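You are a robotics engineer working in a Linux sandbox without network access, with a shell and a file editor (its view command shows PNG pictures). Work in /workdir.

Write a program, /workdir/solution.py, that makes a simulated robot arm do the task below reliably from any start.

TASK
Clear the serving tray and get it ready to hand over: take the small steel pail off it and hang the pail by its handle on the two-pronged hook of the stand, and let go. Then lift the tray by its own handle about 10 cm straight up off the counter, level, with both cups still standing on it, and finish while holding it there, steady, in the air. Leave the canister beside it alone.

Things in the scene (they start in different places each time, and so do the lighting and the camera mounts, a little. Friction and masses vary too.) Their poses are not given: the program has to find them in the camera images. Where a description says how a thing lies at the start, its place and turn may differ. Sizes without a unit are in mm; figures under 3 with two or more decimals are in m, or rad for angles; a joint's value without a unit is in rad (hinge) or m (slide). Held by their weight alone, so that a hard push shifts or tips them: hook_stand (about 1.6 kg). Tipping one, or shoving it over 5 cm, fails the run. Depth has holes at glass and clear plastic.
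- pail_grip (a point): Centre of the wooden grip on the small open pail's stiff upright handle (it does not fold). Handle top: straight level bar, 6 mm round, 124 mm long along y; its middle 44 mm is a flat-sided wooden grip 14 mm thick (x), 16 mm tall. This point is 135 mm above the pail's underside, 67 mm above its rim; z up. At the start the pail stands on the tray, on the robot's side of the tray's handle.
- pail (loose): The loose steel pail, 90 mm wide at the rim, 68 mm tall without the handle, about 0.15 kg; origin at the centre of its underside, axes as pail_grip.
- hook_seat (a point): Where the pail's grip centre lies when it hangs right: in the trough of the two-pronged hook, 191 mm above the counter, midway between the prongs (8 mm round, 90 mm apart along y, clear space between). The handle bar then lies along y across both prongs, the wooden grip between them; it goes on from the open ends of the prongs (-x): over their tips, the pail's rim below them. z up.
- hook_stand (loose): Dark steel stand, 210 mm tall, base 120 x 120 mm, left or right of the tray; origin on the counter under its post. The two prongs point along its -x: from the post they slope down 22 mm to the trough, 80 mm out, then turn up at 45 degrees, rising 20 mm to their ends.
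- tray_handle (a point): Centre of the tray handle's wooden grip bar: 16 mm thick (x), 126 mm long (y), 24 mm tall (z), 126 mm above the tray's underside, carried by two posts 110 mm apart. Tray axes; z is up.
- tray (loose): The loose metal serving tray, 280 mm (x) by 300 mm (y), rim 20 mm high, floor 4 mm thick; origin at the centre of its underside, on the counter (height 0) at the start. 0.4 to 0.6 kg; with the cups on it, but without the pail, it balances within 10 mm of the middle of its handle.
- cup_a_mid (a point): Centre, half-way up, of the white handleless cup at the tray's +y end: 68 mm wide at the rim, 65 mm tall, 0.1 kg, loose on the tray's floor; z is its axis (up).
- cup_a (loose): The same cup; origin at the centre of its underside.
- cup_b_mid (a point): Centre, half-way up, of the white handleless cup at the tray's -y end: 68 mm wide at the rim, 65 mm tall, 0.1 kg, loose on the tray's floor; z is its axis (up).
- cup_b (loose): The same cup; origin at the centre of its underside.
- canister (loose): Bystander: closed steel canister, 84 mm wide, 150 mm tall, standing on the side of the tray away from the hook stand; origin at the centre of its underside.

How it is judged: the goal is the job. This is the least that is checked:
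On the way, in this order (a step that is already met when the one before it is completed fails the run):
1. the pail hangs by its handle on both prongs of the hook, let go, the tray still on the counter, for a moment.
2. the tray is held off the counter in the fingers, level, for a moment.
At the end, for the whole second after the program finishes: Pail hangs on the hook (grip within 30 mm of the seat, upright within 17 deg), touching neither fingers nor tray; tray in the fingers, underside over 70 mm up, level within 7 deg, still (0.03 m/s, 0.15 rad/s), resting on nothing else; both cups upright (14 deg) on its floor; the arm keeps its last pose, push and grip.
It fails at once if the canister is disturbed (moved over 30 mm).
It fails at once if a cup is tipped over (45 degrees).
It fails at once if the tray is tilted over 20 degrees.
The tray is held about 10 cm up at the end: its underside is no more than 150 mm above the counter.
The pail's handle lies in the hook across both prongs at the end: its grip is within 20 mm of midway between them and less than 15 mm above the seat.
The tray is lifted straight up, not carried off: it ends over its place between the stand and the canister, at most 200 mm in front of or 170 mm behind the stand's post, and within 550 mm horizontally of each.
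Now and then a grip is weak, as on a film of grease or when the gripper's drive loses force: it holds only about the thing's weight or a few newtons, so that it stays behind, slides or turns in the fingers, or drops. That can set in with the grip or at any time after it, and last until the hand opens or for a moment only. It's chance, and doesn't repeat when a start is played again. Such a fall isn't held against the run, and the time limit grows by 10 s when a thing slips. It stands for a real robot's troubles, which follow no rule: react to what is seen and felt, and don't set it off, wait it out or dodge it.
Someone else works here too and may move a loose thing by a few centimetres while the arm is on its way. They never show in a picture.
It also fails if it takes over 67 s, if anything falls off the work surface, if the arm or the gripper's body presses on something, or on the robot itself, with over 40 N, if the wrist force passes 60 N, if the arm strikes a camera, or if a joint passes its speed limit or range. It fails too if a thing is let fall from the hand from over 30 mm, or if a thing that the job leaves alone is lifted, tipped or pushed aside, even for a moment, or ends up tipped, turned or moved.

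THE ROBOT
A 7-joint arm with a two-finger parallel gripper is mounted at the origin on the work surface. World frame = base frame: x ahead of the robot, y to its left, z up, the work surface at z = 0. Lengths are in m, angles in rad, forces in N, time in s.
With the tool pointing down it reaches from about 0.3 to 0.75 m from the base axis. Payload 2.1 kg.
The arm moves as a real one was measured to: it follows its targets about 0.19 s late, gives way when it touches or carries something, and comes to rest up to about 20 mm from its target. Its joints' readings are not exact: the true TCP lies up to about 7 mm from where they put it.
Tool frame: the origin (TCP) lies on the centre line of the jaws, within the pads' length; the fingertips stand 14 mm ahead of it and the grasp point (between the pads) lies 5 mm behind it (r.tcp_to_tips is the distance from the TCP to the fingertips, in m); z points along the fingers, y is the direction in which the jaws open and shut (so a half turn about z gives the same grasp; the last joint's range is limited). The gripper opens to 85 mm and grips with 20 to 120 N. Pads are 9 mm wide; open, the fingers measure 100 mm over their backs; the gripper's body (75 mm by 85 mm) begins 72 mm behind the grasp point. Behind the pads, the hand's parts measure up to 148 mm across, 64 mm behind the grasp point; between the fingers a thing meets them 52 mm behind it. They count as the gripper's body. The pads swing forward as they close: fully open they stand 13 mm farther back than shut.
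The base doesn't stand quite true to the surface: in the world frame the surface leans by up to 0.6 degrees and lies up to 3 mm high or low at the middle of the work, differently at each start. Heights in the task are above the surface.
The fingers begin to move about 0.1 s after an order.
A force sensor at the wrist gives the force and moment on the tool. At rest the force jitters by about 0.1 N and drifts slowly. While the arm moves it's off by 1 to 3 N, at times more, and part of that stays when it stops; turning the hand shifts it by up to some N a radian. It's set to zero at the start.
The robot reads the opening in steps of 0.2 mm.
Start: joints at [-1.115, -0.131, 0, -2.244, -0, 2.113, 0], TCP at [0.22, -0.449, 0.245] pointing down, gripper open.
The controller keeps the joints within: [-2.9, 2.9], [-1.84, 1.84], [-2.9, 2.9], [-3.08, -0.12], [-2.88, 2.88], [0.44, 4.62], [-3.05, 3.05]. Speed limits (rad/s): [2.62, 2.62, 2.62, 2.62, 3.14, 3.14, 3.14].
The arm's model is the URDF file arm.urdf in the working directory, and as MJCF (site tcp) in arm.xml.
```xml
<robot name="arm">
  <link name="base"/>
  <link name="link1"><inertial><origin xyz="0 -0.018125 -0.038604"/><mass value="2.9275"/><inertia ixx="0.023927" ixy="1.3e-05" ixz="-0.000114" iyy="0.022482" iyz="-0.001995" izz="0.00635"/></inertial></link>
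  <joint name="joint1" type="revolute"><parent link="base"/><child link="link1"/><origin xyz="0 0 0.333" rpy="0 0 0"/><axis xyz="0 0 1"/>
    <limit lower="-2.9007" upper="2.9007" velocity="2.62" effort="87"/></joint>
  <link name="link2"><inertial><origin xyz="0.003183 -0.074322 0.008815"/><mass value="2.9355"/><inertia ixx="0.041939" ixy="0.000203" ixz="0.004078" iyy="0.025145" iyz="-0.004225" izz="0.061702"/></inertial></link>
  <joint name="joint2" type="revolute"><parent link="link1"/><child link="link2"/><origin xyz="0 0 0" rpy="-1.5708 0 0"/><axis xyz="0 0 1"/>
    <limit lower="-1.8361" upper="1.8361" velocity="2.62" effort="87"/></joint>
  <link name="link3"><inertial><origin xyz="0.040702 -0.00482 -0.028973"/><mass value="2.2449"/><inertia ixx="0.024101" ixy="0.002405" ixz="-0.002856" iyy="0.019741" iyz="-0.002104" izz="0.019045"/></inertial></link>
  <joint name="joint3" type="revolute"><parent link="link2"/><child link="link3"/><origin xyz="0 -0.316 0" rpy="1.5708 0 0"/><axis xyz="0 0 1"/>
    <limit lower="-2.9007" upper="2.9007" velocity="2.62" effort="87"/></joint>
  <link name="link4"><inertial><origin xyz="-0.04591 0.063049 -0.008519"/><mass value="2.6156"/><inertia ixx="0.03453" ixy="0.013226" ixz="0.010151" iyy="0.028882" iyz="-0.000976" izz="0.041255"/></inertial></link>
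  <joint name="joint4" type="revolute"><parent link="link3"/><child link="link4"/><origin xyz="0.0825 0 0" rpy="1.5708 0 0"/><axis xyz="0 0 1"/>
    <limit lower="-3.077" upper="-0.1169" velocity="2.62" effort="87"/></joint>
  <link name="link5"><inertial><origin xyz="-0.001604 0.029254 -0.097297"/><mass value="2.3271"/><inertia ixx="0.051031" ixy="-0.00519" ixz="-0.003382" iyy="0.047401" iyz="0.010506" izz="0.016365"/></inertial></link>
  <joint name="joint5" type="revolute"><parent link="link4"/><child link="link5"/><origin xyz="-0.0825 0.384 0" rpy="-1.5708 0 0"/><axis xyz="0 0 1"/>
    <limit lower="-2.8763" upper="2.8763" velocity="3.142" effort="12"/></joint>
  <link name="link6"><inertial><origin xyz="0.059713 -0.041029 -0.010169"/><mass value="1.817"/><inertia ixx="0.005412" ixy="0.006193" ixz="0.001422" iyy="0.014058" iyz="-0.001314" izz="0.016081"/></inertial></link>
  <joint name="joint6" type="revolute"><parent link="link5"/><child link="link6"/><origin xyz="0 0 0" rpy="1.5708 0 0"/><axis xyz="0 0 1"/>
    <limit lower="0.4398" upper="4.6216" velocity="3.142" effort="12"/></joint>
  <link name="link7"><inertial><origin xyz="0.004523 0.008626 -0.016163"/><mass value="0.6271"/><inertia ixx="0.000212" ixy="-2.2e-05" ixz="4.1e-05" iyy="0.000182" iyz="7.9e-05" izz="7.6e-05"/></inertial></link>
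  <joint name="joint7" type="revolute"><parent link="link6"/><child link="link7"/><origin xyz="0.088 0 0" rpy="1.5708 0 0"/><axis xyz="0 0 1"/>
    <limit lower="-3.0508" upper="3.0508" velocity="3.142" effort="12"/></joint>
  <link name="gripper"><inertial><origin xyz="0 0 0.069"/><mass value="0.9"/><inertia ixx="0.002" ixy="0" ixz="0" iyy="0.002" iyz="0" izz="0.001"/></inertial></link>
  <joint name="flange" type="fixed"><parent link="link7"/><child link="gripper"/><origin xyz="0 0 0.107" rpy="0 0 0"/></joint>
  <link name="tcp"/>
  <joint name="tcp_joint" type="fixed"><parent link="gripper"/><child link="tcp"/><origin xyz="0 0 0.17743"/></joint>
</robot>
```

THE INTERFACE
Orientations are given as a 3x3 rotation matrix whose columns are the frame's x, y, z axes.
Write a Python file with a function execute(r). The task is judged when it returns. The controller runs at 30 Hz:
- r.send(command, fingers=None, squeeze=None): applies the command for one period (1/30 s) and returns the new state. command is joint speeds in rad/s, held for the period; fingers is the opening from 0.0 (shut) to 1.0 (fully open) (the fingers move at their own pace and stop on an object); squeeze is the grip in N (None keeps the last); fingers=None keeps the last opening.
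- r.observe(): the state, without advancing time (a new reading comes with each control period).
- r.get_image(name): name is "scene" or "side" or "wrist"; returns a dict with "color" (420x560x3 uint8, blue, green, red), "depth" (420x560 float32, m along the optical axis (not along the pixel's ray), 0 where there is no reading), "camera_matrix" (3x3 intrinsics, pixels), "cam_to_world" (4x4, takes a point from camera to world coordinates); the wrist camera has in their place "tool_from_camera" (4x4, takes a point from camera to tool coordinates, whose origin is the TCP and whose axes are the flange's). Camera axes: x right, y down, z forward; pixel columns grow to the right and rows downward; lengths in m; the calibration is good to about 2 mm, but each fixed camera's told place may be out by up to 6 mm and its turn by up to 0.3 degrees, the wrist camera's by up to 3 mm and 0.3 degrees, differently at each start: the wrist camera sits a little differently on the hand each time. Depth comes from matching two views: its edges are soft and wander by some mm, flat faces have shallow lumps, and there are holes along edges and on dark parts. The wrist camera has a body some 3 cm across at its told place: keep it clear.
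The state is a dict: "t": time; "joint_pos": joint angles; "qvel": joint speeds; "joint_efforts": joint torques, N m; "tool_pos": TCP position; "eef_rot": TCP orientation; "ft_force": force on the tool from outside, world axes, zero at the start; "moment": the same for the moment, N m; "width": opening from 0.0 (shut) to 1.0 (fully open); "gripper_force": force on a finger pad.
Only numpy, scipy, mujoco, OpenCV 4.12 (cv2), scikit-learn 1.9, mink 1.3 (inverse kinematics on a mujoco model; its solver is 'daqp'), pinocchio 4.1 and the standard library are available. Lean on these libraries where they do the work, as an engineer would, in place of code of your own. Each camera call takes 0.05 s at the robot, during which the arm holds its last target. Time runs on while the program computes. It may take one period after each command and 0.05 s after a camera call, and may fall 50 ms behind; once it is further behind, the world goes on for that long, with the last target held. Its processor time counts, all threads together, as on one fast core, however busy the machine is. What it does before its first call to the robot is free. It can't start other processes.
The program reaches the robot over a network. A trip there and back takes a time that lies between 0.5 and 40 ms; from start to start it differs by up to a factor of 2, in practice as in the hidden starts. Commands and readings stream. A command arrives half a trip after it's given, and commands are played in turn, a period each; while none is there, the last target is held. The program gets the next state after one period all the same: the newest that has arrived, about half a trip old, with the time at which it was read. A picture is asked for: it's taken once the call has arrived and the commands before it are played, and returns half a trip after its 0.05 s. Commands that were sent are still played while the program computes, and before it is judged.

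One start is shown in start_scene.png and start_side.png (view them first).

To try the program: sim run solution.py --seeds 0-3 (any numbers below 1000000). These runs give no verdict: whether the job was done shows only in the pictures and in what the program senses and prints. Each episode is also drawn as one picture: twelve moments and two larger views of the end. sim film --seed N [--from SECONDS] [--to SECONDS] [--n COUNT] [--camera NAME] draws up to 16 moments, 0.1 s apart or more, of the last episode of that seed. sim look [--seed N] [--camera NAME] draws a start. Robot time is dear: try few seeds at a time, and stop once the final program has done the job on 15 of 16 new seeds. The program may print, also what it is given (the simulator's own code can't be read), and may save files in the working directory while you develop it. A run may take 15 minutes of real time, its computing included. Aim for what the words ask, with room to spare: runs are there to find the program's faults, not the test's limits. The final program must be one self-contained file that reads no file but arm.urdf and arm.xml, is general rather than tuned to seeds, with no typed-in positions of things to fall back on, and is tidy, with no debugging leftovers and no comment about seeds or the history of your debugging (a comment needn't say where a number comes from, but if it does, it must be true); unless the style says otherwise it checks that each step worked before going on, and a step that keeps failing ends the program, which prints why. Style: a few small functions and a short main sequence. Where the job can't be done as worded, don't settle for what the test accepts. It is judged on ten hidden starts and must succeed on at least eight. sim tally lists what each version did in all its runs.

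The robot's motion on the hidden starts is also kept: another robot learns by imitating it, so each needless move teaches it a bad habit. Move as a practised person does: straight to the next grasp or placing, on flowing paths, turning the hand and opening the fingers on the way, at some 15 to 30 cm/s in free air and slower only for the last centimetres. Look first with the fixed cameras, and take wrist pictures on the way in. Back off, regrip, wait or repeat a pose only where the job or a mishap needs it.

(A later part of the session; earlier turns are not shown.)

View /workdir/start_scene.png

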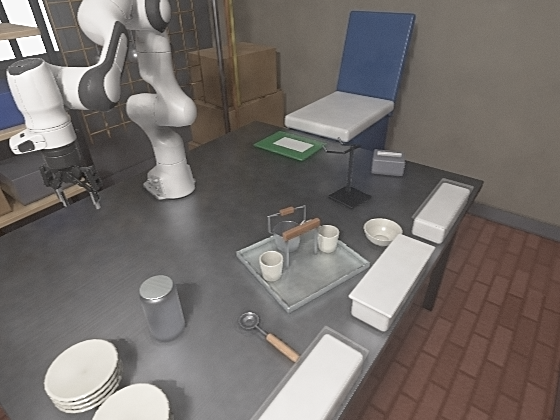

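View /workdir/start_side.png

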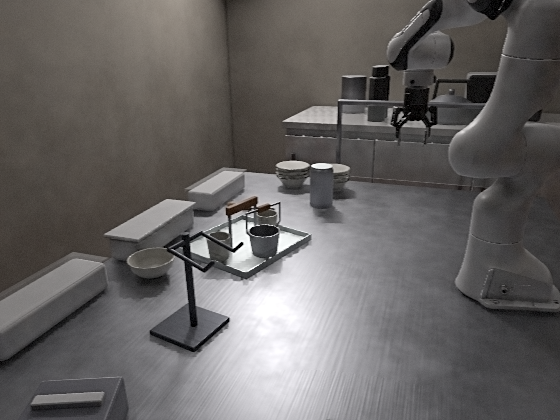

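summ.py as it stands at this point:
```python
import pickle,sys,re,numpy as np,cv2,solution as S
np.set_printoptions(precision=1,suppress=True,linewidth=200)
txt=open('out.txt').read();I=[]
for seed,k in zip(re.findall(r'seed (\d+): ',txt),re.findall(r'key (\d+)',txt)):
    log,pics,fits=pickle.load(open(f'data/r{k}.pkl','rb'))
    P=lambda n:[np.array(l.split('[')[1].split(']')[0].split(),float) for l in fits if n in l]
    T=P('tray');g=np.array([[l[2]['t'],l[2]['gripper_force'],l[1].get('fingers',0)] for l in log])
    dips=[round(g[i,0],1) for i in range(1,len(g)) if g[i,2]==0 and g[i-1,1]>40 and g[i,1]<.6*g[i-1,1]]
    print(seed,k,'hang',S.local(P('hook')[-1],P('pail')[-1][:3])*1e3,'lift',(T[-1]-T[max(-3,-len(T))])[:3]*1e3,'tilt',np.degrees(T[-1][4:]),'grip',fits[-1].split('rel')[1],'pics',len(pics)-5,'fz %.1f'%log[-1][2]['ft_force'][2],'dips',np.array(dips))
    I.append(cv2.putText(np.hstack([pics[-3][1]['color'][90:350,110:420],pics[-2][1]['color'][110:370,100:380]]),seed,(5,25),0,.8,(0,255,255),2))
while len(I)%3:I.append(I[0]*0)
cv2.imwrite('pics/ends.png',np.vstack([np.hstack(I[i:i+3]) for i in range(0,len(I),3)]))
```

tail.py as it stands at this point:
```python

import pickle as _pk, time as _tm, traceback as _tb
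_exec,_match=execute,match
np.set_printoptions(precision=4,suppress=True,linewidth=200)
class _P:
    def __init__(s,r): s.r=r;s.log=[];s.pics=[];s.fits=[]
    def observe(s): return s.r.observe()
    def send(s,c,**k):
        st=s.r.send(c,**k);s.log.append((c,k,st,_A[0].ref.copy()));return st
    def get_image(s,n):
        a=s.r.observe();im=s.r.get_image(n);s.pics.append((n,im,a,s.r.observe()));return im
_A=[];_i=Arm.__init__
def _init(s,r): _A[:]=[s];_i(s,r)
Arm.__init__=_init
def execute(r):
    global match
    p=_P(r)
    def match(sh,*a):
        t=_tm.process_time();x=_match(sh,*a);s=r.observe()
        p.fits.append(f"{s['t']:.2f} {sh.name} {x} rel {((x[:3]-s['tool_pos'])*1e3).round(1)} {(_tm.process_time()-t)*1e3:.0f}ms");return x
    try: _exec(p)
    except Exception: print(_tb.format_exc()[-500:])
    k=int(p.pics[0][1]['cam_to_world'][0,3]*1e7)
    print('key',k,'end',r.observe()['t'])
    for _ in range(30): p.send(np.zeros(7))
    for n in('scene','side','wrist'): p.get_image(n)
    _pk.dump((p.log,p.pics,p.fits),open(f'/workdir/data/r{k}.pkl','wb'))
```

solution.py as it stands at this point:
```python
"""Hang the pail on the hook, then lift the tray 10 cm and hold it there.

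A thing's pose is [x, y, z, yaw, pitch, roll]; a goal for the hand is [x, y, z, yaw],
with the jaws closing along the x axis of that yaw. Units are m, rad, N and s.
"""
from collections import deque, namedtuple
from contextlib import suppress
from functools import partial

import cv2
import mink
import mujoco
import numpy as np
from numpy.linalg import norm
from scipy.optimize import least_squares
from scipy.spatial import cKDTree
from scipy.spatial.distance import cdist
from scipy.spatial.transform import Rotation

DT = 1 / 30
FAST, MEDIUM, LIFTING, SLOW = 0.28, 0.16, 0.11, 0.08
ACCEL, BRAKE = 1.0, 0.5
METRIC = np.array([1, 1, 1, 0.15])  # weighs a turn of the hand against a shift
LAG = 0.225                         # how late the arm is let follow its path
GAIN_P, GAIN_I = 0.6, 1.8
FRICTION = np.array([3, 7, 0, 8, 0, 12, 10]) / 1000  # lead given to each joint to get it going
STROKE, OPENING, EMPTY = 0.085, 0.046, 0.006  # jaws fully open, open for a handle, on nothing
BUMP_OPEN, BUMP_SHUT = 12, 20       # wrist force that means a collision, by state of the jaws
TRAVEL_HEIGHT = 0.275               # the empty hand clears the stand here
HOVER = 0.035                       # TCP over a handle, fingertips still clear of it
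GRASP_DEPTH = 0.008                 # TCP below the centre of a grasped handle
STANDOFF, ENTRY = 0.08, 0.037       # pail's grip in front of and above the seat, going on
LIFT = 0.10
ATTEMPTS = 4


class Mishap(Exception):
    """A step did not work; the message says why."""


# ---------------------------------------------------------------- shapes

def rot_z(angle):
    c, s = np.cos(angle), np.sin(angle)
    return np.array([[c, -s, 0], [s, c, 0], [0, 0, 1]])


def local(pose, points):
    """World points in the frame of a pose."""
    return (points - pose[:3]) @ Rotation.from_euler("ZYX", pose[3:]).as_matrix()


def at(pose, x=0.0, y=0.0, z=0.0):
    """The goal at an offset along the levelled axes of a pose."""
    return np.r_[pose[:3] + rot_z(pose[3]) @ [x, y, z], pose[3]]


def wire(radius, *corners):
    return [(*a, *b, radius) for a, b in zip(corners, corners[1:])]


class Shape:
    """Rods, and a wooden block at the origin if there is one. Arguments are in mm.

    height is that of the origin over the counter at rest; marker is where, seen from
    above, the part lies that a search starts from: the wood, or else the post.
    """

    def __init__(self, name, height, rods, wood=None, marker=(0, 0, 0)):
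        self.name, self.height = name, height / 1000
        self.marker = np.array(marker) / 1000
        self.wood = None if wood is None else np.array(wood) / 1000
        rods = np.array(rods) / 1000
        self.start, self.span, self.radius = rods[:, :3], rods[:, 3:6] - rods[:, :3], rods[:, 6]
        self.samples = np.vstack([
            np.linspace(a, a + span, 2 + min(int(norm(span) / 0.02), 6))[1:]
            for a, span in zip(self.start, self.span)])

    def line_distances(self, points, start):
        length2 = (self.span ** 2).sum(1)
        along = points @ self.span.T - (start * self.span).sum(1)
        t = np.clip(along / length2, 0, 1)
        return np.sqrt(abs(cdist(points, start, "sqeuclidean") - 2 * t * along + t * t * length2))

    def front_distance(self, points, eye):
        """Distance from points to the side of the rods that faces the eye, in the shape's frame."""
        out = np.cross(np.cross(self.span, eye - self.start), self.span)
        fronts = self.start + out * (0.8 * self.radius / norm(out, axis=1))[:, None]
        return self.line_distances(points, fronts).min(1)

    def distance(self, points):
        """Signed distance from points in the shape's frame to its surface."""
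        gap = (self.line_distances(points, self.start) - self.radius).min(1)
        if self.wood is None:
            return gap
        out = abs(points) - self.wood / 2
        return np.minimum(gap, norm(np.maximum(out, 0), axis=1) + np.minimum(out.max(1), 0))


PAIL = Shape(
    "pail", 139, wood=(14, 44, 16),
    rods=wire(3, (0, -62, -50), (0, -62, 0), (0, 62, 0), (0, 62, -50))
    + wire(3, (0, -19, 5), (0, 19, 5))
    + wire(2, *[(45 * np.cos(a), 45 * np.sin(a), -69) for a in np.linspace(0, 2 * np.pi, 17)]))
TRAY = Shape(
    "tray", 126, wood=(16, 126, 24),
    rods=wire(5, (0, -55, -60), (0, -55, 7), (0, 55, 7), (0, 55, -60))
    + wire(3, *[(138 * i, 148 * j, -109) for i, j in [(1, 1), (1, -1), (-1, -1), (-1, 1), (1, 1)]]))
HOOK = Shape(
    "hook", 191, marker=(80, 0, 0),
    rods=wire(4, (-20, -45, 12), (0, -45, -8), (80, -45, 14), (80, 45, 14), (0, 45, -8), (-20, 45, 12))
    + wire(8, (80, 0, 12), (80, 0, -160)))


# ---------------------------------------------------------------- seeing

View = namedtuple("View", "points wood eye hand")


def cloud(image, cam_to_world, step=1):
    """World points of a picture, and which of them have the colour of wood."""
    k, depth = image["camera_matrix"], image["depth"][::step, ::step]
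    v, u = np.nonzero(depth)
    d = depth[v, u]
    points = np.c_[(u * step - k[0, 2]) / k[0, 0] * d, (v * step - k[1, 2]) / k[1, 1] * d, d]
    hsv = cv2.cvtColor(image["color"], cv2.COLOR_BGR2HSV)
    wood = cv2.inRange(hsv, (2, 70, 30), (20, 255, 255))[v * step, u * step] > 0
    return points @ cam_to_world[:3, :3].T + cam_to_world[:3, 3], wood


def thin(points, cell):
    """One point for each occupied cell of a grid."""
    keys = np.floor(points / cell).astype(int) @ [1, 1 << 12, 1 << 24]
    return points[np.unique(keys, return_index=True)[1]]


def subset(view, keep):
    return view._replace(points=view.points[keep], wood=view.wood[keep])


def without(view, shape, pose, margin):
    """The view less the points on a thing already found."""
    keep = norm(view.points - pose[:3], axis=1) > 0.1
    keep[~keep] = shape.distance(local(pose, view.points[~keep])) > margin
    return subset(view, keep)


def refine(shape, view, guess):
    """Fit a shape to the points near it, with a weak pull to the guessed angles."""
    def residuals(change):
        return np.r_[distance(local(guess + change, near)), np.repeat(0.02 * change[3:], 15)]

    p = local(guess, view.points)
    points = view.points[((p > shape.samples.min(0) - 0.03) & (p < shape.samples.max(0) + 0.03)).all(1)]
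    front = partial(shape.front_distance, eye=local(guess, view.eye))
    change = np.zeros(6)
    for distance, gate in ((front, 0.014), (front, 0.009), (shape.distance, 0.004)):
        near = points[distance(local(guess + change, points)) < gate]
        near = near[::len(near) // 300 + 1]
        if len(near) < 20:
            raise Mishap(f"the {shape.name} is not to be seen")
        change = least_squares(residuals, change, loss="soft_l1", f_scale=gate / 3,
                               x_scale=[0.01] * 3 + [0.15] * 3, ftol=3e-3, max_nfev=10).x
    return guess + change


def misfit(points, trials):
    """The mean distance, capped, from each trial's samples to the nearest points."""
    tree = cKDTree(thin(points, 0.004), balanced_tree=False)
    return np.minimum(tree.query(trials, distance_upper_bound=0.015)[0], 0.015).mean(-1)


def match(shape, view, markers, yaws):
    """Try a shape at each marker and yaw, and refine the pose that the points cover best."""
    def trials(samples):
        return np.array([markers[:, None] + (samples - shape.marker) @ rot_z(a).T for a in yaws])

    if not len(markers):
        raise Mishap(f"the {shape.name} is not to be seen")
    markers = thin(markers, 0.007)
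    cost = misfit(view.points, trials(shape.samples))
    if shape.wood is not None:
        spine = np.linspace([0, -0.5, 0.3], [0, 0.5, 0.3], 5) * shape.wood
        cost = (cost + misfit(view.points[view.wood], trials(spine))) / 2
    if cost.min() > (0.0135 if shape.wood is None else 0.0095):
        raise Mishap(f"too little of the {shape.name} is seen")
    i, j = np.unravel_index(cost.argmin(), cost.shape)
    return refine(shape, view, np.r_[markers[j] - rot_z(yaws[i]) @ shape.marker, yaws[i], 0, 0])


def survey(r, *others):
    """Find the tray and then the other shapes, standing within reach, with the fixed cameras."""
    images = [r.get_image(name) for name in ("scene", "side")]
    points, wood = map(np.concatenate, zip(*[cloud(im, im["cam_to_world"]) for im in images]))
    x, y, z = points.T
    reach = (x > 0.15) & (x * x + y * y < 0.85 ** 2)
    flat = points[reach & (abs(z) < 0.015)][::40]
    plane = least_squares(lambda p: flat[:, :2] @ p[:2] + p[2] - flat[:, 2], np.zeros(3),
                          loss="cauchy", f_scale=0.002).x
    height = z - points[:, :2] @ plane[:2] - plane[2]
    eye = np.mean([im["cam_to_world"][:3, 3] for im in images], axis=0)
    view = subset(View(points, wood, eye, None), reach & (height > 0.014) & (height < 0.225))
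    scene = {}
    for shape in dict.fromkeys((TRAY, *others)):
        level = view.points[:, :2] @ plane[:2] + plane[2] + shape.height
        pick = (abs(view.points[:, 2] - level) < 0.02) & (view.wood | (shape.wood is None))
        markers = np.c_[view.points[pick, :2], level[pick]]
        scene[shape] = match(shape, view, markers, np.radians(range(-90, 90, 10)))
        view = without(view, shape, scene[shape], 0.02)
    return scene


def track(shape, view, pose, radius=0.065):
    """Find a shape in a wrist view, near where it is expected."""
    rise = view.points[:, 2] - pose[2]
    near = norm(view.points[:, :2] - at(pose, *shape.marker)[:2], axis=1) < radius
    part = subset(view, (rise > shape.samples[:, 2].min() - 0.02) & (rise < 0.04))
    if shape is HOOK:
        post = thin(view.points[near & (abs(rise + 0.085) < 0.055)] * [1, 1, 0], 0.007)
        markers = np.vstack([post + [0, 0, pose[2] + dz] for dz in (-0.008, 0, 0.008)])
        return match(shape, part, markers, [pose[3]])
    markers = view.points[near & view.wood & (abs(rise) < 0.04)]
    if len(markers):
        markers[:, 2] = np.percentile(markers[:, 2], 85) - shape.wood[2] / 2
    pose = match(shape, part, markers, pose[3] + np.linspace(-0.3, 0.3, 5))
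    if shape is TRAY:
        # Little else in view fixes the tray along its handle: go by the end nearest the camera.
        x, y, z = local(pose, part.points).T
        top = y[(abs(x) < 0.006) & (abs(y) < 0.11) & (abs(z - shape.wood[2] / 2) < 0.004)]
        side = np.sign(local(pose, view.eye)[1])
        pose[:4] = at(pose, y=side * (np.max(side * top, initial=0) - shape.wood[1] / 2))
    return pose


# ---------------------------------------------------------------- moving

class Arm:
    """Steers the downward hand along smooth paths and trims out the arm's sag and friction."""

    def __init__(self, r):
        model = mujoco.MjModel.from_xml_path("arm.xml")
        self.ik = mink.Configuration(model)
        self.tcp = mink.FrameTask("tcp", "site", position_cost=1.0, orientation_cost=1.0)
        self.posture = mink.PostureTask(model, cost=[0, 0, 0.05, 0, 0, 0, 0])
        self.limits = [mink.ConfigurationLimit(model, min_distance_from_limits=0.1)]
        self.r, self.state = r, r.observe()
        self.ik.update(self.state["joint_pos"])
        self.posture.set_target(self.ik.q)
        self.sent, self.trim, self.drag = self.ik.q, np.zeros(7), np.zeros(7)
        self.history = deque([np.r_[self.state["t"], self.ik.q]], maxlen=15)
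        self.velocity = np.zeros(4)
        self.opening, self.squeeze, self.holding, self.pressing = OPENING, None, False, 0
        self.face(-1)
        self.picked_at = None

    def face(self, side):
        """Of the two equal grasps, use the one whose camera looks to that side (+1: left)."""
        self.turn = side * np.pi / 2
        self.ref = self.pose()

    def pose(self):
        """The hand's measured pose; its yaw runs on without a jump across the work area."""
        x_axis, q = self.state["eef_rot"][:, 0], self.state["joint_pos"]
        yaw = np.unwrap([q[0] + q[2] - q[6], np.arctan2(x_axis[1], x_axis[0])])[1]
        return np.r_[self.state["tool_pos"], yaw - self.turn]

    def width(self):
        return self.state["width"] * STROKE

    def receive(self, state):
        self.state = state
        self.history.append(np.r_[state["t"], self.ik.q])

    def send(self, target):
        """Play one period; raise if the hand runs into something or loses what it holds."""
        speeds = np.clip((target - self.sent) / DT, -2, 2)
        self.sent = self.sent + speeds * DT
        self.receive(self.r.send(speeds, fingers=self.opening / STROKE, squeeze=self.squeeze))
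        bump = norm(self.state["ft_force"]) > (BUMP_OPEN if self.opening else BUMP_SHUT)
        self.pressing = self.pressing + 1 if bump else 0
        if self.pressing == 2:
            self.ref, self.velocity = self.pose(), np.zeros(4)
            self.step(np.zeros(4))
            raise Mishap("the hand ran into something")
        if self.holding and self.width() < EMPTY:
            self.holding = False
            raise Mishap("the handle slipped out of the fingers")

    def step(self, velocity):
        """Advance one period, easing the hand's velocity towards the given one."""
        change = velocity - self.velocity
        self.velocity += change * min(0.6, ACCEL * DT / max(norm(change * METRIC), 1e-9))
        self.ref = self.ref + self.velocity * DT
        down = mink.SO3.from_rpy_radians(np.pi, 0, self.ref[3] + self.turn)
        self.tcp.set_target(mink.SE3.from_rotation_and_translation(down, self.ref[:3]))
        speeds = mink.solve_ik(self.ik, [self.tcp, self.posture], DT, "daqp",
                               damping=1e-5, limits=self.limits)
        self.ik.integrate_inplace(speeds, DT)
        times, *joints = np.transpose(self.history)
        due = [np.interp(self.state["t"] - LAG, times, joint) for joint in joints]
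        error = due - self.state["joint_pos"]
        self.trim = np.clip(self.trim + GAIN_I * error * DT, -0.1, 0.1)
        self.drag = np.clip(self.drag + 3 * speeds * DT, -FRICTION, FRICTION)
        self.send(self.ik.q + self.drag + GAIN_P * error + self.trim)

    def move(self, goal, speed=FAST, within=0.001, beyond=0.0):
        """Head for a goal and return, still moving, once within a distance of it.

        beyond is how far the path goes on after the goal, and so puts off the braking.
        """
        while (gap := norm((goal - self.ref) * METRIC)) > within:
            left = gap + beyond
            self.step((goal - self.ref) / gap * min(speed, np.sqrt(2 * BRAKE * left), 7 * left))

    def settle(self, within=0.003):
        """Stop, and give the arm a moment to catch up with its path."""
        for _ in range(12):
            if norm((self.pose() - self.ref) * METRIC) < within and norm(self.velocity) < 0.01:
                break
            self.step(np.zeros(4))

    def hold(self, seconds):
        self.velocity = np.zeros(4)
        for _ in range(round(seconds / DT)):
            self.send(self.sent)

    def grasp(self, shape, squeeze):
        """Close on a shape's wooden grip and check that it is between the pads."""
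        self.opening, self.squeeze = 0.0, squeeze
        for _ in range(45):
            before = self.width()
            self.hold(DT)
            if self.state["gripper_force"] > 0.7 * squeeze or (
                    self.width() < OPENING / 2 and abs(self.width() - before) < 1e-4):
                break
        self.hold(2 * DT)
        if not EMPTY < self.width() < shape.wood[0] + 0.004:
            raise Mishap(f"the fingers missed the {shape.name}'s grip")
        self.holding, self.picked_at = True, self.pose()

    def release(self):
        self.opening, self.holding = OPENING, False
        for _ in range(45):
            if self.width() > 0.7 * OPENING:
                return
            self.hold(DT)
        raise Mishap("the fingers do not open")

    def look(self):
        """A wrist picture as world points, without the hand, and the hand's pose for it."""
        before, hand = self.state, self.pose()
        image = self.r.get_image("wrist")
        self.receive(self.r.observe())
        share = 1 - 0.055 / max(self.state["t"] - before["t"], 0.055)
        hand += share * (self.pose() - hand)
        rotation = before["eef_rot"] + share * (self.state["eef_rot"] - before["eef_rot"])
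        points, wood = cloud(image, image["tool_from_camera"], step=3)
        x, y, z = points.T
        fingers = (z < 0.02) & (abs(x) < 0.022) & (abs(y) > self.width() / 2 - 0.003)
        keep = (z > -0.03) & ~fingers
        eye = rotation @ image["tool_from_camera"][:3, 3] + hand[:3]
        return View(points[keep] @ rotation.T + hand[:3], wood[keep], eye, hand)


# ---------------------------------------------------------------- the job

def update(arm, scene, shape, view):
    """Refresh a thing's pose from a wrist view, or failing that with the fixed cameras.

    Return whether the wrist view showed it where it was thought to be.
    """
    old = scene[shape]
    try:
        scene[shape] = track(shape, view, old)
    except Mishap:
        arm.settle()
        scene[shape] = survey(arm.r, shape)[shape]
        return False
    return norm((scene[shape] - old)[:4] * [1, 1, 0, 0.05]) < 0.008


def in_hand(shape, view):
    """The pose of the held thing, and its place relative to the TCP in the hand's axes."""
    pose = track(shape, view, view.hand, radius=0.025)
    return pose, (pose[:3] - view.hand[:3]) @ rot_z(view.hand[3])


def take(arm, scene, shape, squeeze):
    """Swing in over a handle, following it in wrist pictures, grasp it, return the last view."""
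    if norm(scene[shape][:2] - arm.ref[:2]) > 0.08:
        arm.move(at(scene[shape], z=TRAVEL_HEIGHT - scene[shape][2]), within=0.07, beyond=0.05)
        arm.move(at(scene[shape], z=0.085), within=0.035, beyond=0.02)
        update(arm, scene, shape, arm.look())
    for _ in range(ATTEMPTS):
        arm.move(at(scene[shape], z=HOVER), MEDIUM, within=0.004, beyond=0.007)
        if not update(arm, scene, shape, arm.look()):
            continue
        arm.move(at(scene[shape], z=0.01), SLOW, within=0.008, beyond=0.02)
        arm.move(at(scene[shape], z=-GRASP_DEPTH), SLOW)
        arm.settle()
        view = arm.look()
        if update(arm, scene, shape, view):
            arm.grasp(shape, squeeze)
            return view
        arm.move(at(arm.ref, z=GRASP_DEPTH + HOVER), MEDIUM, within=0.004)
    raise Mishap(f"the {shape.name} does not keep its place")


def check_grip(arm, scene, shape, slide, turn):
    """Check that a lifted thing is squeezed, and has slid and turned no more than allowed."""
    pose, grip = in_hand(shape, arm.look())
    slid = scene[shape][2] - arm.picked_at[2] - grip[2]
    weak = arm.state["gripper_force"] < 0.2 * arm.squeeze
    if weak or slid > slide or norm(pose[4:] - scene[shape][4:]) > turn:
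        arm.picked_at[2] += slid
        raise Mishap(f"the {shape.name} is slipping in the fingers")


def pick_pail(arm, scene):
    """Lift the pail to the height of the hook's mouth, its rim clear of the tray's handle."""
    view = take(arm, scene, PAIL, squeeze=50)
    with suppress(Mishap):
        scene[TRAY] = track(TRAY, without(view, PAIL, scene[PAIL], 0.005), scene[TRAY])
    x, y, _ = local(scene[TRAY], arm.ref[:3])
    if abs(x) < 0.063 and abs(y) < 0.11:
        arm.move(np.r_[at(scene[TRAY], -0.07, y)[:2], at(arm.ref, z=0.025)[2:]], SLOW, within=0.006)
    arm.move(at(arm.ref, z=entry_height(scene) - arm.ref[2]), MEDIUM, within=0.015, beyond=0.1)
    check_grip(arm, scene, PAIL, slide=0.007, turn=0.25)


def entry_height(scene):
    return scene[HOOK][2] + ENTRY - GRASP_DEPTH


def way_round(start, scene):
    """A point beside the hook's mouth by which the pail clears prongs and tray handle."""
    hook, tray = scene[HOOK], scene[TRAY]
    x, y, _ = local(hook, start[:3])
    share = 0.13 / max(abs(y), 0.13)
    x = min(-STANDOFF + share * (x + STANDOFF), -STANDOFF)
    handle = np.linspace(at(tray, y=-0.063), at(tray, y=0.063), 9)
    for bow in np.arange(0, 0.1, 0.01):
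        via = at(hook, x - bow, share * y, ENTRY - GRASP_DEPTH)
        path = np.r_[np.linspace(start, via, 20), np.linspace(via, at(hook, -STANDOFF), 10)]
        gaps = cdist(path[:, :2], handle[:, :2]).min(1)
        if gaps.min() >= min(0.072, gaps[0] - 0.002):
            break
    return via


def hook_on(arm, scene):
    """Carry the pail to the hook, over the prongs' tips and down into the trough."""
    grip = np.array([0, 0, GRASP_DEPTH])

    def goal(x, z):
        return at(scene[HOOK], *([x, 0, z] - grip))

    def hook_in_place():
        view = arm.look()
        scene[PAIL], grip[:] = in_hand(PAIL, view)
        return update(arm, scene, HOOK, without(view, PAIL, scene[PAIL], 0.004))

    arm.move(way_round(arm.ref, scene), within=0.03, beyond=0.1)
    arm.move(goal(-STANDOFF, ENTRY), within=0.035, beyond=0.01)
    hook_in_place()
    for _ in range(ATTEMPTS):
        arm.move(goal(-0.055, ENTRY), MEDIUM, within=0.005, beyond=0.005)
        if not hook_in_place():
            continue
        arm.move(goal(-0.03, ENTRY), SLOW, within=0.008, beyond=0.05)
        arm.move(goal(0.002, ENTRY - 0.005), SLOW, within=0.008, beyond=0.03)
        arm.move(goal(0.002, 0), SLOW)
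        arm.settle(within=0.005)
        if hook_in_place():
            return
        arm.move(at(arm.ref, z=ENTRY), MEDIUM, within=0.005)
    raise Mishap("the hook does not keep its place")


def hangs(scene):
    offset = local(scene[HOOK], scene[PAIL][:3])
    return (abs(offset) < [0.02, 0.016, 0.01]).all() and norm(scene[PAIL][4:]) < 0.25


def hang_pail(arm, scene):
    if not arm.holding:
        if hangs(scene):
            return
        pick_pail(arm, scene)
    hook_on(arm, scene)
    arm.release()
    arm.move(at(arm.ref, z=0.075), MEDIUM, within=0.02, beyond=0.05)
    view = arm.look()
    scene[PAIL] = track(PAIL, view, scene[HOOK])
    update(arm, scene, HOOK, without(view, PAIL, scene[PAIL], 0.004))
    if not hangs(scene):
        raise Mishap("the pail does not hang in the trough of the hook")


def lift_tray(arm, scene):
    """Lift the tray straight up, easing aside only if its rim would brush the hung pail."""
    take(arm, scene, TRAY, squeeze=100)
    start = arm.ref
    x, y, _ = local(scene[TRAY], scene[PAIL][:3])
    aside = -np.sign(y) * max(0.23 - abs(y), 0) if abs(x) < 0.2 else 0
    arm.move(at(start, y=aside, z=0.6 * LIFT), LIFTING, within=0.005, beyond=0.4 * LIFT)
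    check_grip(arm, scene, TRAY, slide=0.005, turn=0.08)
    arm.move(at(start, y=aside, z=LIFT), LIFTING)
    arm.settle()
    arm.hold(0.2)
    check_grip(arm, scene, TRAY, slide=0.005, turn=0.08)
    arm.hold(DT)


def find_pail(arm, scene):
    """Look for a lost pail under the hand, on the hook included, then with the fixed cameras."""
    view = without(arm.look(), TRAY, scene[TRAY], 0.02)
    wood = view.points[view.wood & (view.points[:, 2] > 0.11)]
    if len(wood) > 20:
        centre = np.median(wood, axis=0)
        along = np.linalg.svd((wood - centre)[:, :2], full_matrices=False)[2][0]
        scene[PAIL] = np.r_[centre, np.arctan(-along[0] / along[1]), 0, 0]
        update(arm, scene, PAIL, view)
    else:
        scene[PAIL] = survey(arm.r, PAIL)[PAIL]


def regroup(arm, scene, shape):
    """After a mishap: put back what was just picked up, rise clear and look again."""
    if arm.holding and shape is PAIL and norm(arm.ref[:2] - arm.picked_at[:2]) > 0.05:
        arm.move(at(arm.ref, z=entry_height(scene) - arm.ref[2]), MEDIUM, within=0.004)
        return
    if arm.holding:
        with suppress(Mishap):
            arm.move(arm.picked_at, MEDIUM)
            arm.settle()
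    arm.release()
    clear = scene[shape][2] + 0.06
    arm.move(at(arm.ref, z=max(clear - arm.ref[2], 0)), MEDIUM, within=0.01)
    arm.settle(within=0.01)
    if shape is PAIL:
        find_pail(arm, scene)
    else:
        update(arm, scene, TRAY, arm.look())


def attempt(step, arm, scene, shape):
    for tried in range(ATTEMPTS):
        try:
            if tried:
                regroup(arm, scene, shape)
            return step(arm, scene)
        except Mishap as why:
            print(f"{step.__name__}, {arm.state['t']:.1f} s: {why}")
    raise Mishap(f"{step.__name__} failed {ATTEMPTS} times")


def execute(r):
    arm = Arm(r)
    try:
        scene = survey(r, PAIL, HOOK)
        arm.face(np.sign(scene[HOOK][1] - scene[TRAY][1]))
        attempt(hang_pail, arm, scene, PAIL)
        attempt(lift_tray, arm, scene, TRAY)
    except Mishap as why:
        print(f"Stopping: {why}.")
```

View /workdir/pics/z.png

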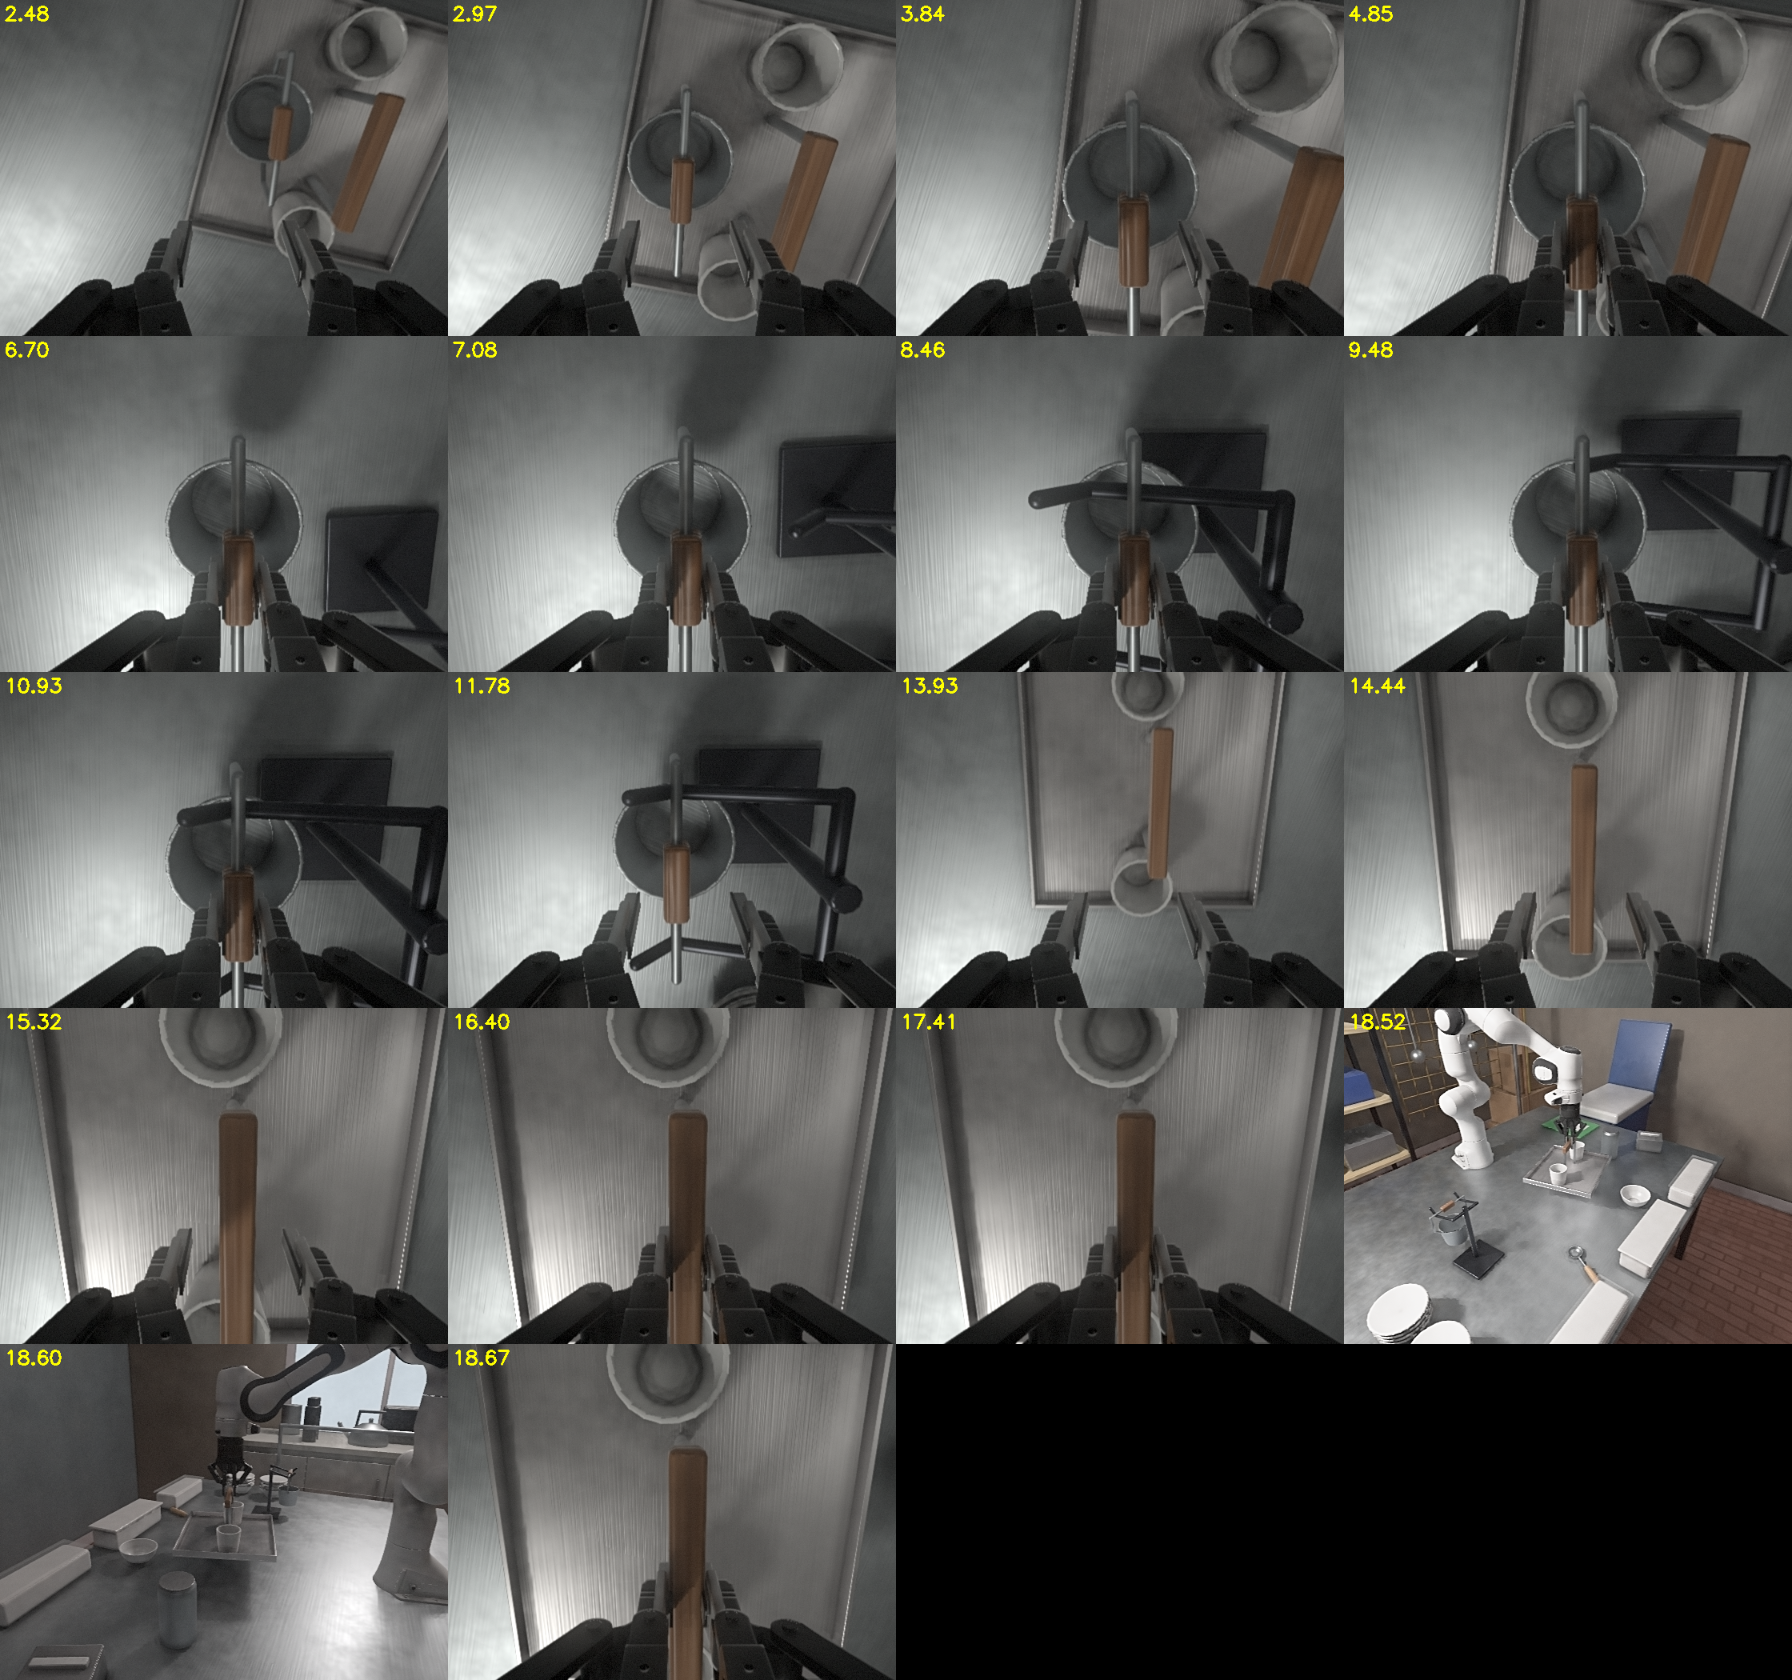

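```bash
cd /workdir; python3 - <<'E'
s=open('solution.py').read()
def rep(a,b):
    global s
    assert a in s,a
    s=s.replace(a,b)
rep("GRASP_DEPTH = 0.008","GRASP_DEPTH = 0.004");rep("slide=0.005","slide=0.006");rep("0.2 * arm.squeeze","0.15 * arm.squeeze")
rep("""        if not update(arm, scene, shape, arm.look()):
            continue""","""        view = arm.look()
        if not update(arm, scene, shape, view):
            continue""")
rep("""        view = arm.look()
        if update(arm, scene, shape, view):
            arm.grasp""","""        if update(arm, scene, shape, arm.look()):
            arm.grasp""")
rep("Swing in over a handle, following it in wrist pictures, grasp it, return the last view.","Swing in to a handle, following it in wrist pictures, and grasp it; return a view from above.")
a=s.index("    for _ in range(ATTEMPTS):\n        arm.move(goal(-0.055");b=s.index('    raise Mishap("the hook does not keep')
s=s[:a]+'''    for _ in range(ATTEMPTS):
        if local(scene[HOOK], scene[PAIL][:3])[0] > -0.008:  # already over the prongs
            arm.move(at(arm.ref, z=0.015), SLOW, within=0.004, beyond=0.02)
            arm.move(goal(0.002, 0.015), SLOW, within=0.004, beyond=0.015)
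        else:
            arm.move(at(arm.ref, z=goal(0, ENTRY)[2] - arm.ref[2]), MEDIUM, within=0.012)
            arm.move(goal(-0.055, ENTRY), MEDIUM, within=0.005, beyond=0.005)
            if not hook_in_place():
                continue
            arm.move(goal(-0.03, ENTRY), SLOW, within=0.008, beyond=0.05)
            arm.move(goal(0.002, ENTRY - 0.005), SLOW, within=0.008, beyond=0.03)
        arm.move(goal(0.002, 0), SLOW)
        arm.settle(within=0.005)
        if hook_in_place():
            return
'''+s[b:]
open('solution.py','w').write(s)
s=open('tail.py').read()
s=s.replace("_exec,_match=execute,match","_exec,_match=execute,track").replace("global match","global track").replace("def match(sh,*a):","def track(sh,*a,**k):").replace("_match(sh,*a)","_match(sh,*a,**k)")
s=s.replace("        st=s.r.send(c,**k);","        st=s.r.send(c,**_fault(s,k));")+"\ndef _fault(p,k): return k\n"
open('tail.py','w').write(s)
E
cat > fault.py <<'E'
def _fault(p,k):
    a=_A[0];key=int(p.pics[0][1]['cam_to_world'][0,3]*1e7)
    if not hasattr(p,'n'): p.n=None
    if p.n is None and a.holding:
        d=a.pose()-a.picked_at;tray=a.squeeze>80;h=norm(d[:2])
        c={11059507:(not tray and d[2]>.002,10),11148729:(not tray and h>.2,5),11165406:(not tray and h>.4,5),11265314:(not tray and h>.04,5),
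           11122836:(tray and d[2]>.003,14),11131023:(tray and d[2]>.07,1),10964989:(tray and d[2]>.05,6)}.get(key,(0,0))
        if c[0]: p.n=c[1]+1;print('FAULT',a.state['t'])
    if p.n: p.n-=1;return dict(k,fingers=.02/.085)
    return k
E
cat solution.py tail.py fault.py > devf.py; sim run devf.py --seeds 0-7 | grep -v drawn | tee out.txt; python3 summ.py
```

View /workdir/pics/ends.png

```text
seed 0: ran (20.44 s, 0.23 s of it while the program computed)
  peaks (forces smoothed over 0.04 s; joint_speed as a share of its limit): {'wrist_N': 8.63, 'joint_speed': 0.35}
  printed:
    FAULT 5.3417
    hang_pail, 5.6 s: the pail is slipping in the fingers
    key 11059507 end 17.8917
seed 1: ran (9.14 s, 0.17 s of it while the program computed)
  peaks (forces smoothed over 0.04 s; joint_speed as a share of its limit): {'wrist_N': 2.55, 'joint_speed': 0.27}
  printed:
    FAULT 5.9083
    hang_pail, 6.4 s: the pail is not to be seen
    hang_pail, 6.5 s: the pail is not to be seen
    hang_pail, 6.5 s: the pail is not to be seen
    hang_pail, 6.6 s: the pail is not to be seen
    Stopping: hang_pail failed 4 times.
    key 11148729 end 6.625
seed 2: ran (16.97 s, 0.33 s of it while the program computed)
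  peaks (forces smoothed over 0.04 s; joint_speed as a share of its limit): {'wrist_N': 8.97, 'joint_speed': 0.34}; upsets: ['hook_stand was moved 19 mm at 7.6 s']
  printed:
    key 11237392 end 14.375
seed 3: ran (10.15 s, 0.2 s of it while the program computed)
  peaks (forces smoothed over 0.04 s; joint_speed as a share of its limit): {'wrist_N': 2.63, 'joint_speed': 0.27}; upsets: ['hook_stand was moved 25 mm at 6.7 s']
  printed:
    FAULT 6.9583
    hang_pail, 7.4 s: the pail is not to be seen
    hang_pail, 7.5 s: the pail is not to be seen
    hang_pail, 7.5 s: the pail is not to be seen
    hang_pail, 7.6 s: the pail is not to be seen
    Stopping: hang_pail failed 4 times.
    key 11165406 end 7.6083
seed 4: ran (9.54 s, 0.39 s of it while the program computed)
  peaks (forces smoothed over 0.04 s; joint_speed as a share of its limit): {'wrist_N': 2.6, 'joint_speed': 0.39}
  printed:
    FAULT 5.325
    hang_pail, 5.8 s: the handle slipped out of the fingers
    hang_pail, 6.2 s: the pail is not to be seen
    hang_pail, 6.5 s: the pail is not to be seen
    hang_pail, 6.8 s: the pail is not to be seen
    Stopping: hang_pail failed 4 times.
    key 11265314 end 7.0083
seed 5: ran (21.14 s, 0.27 s of it while the program computed)
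  peaks (forces smoothed over 0.04 s; joint_speed as a share of its limit): {'wrist_N': 12.36, 'joint_speed': 0.32}
  printed:
    FAULT 13.6
    lift_tray, 13.9 s: the tray is slipping in the fingers
    key 11122836 end 18.5417
seed 6: ran (21.83 s, 0.28 s of it while the program computed)
  peaks (forces smoothed over 0.04 s; joint_speed as a share of its limit): {'wrist_N': 9.09, 'joint_speed': 0.29}
  printed:
    FAULT 14.8333
    lift_tray, 15.1 s: the handle slipped out of the fingers
    key 11131023 end 19.3167
seed 7: ran (19.51 s, 0.24 s of it while the program computed)
  peaks (forces smoothed over 0.04 s; joint_speed as a share of its limit): {'wrist_N': 7.3, 'joint_speed': 0.24}
  printed:
    FAULT 12.6333
    lift_tray, 13.1 s: the handle slipped out of the fingers
    key 10964989 end 17.0
8 run
0 11059507 hang [ 2.2 -2.4 -0.6] lift [ -0.6  -1.4 104.6] tilt [-0.7 -0.3] grip  [-0.8 -1.   5.7] 40ms pics 17 fz -7.3 dips []
1 11148729 hang [-77.2 105.   26. ] lift [0. 0. 0.] tilt [ 0.1 -0.2] grip  [ 73.  -88.7 -20.4] 28ms pics 9 fz 0.0 dips [6.]
2 11237392 hang [ 2.7  3.2 -0.7] lift [  1.2   1.7 103.5] tilt [-0.8 -0.3] grip  [1.2 3.4 4.7] 43ms pics 14 fz -7.7 dips []
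3 11165406 hang [ -78.9 -100.9   34. ] lift [0. 0. 0.] tilt [-1.  -0.7] grip  [ 80.2  88.4 -26.4] 26ms pics 9 fz -0.4 dips []
Traceback (most recent call last):
  File "/workdir/summ.py", line 9, in <module>
    print(seed,k,'hang',S.local(P('hook')[-1],P('pail')[-1][:3])*1e3,'lift',(T[-1]-T[max(-3,-len(T))])[:3]*1e3,'tilt',np.degrees(T[-1][4:]),'grip',fits[-1].split('rel')[1],'pics',len(pics)-5,'fz %.1f'%log[-1][2]['ft_force'][2],'dips',np.array(dips))
                                ~~~~~~~~~^^^^
IndexError: list index out of range
```

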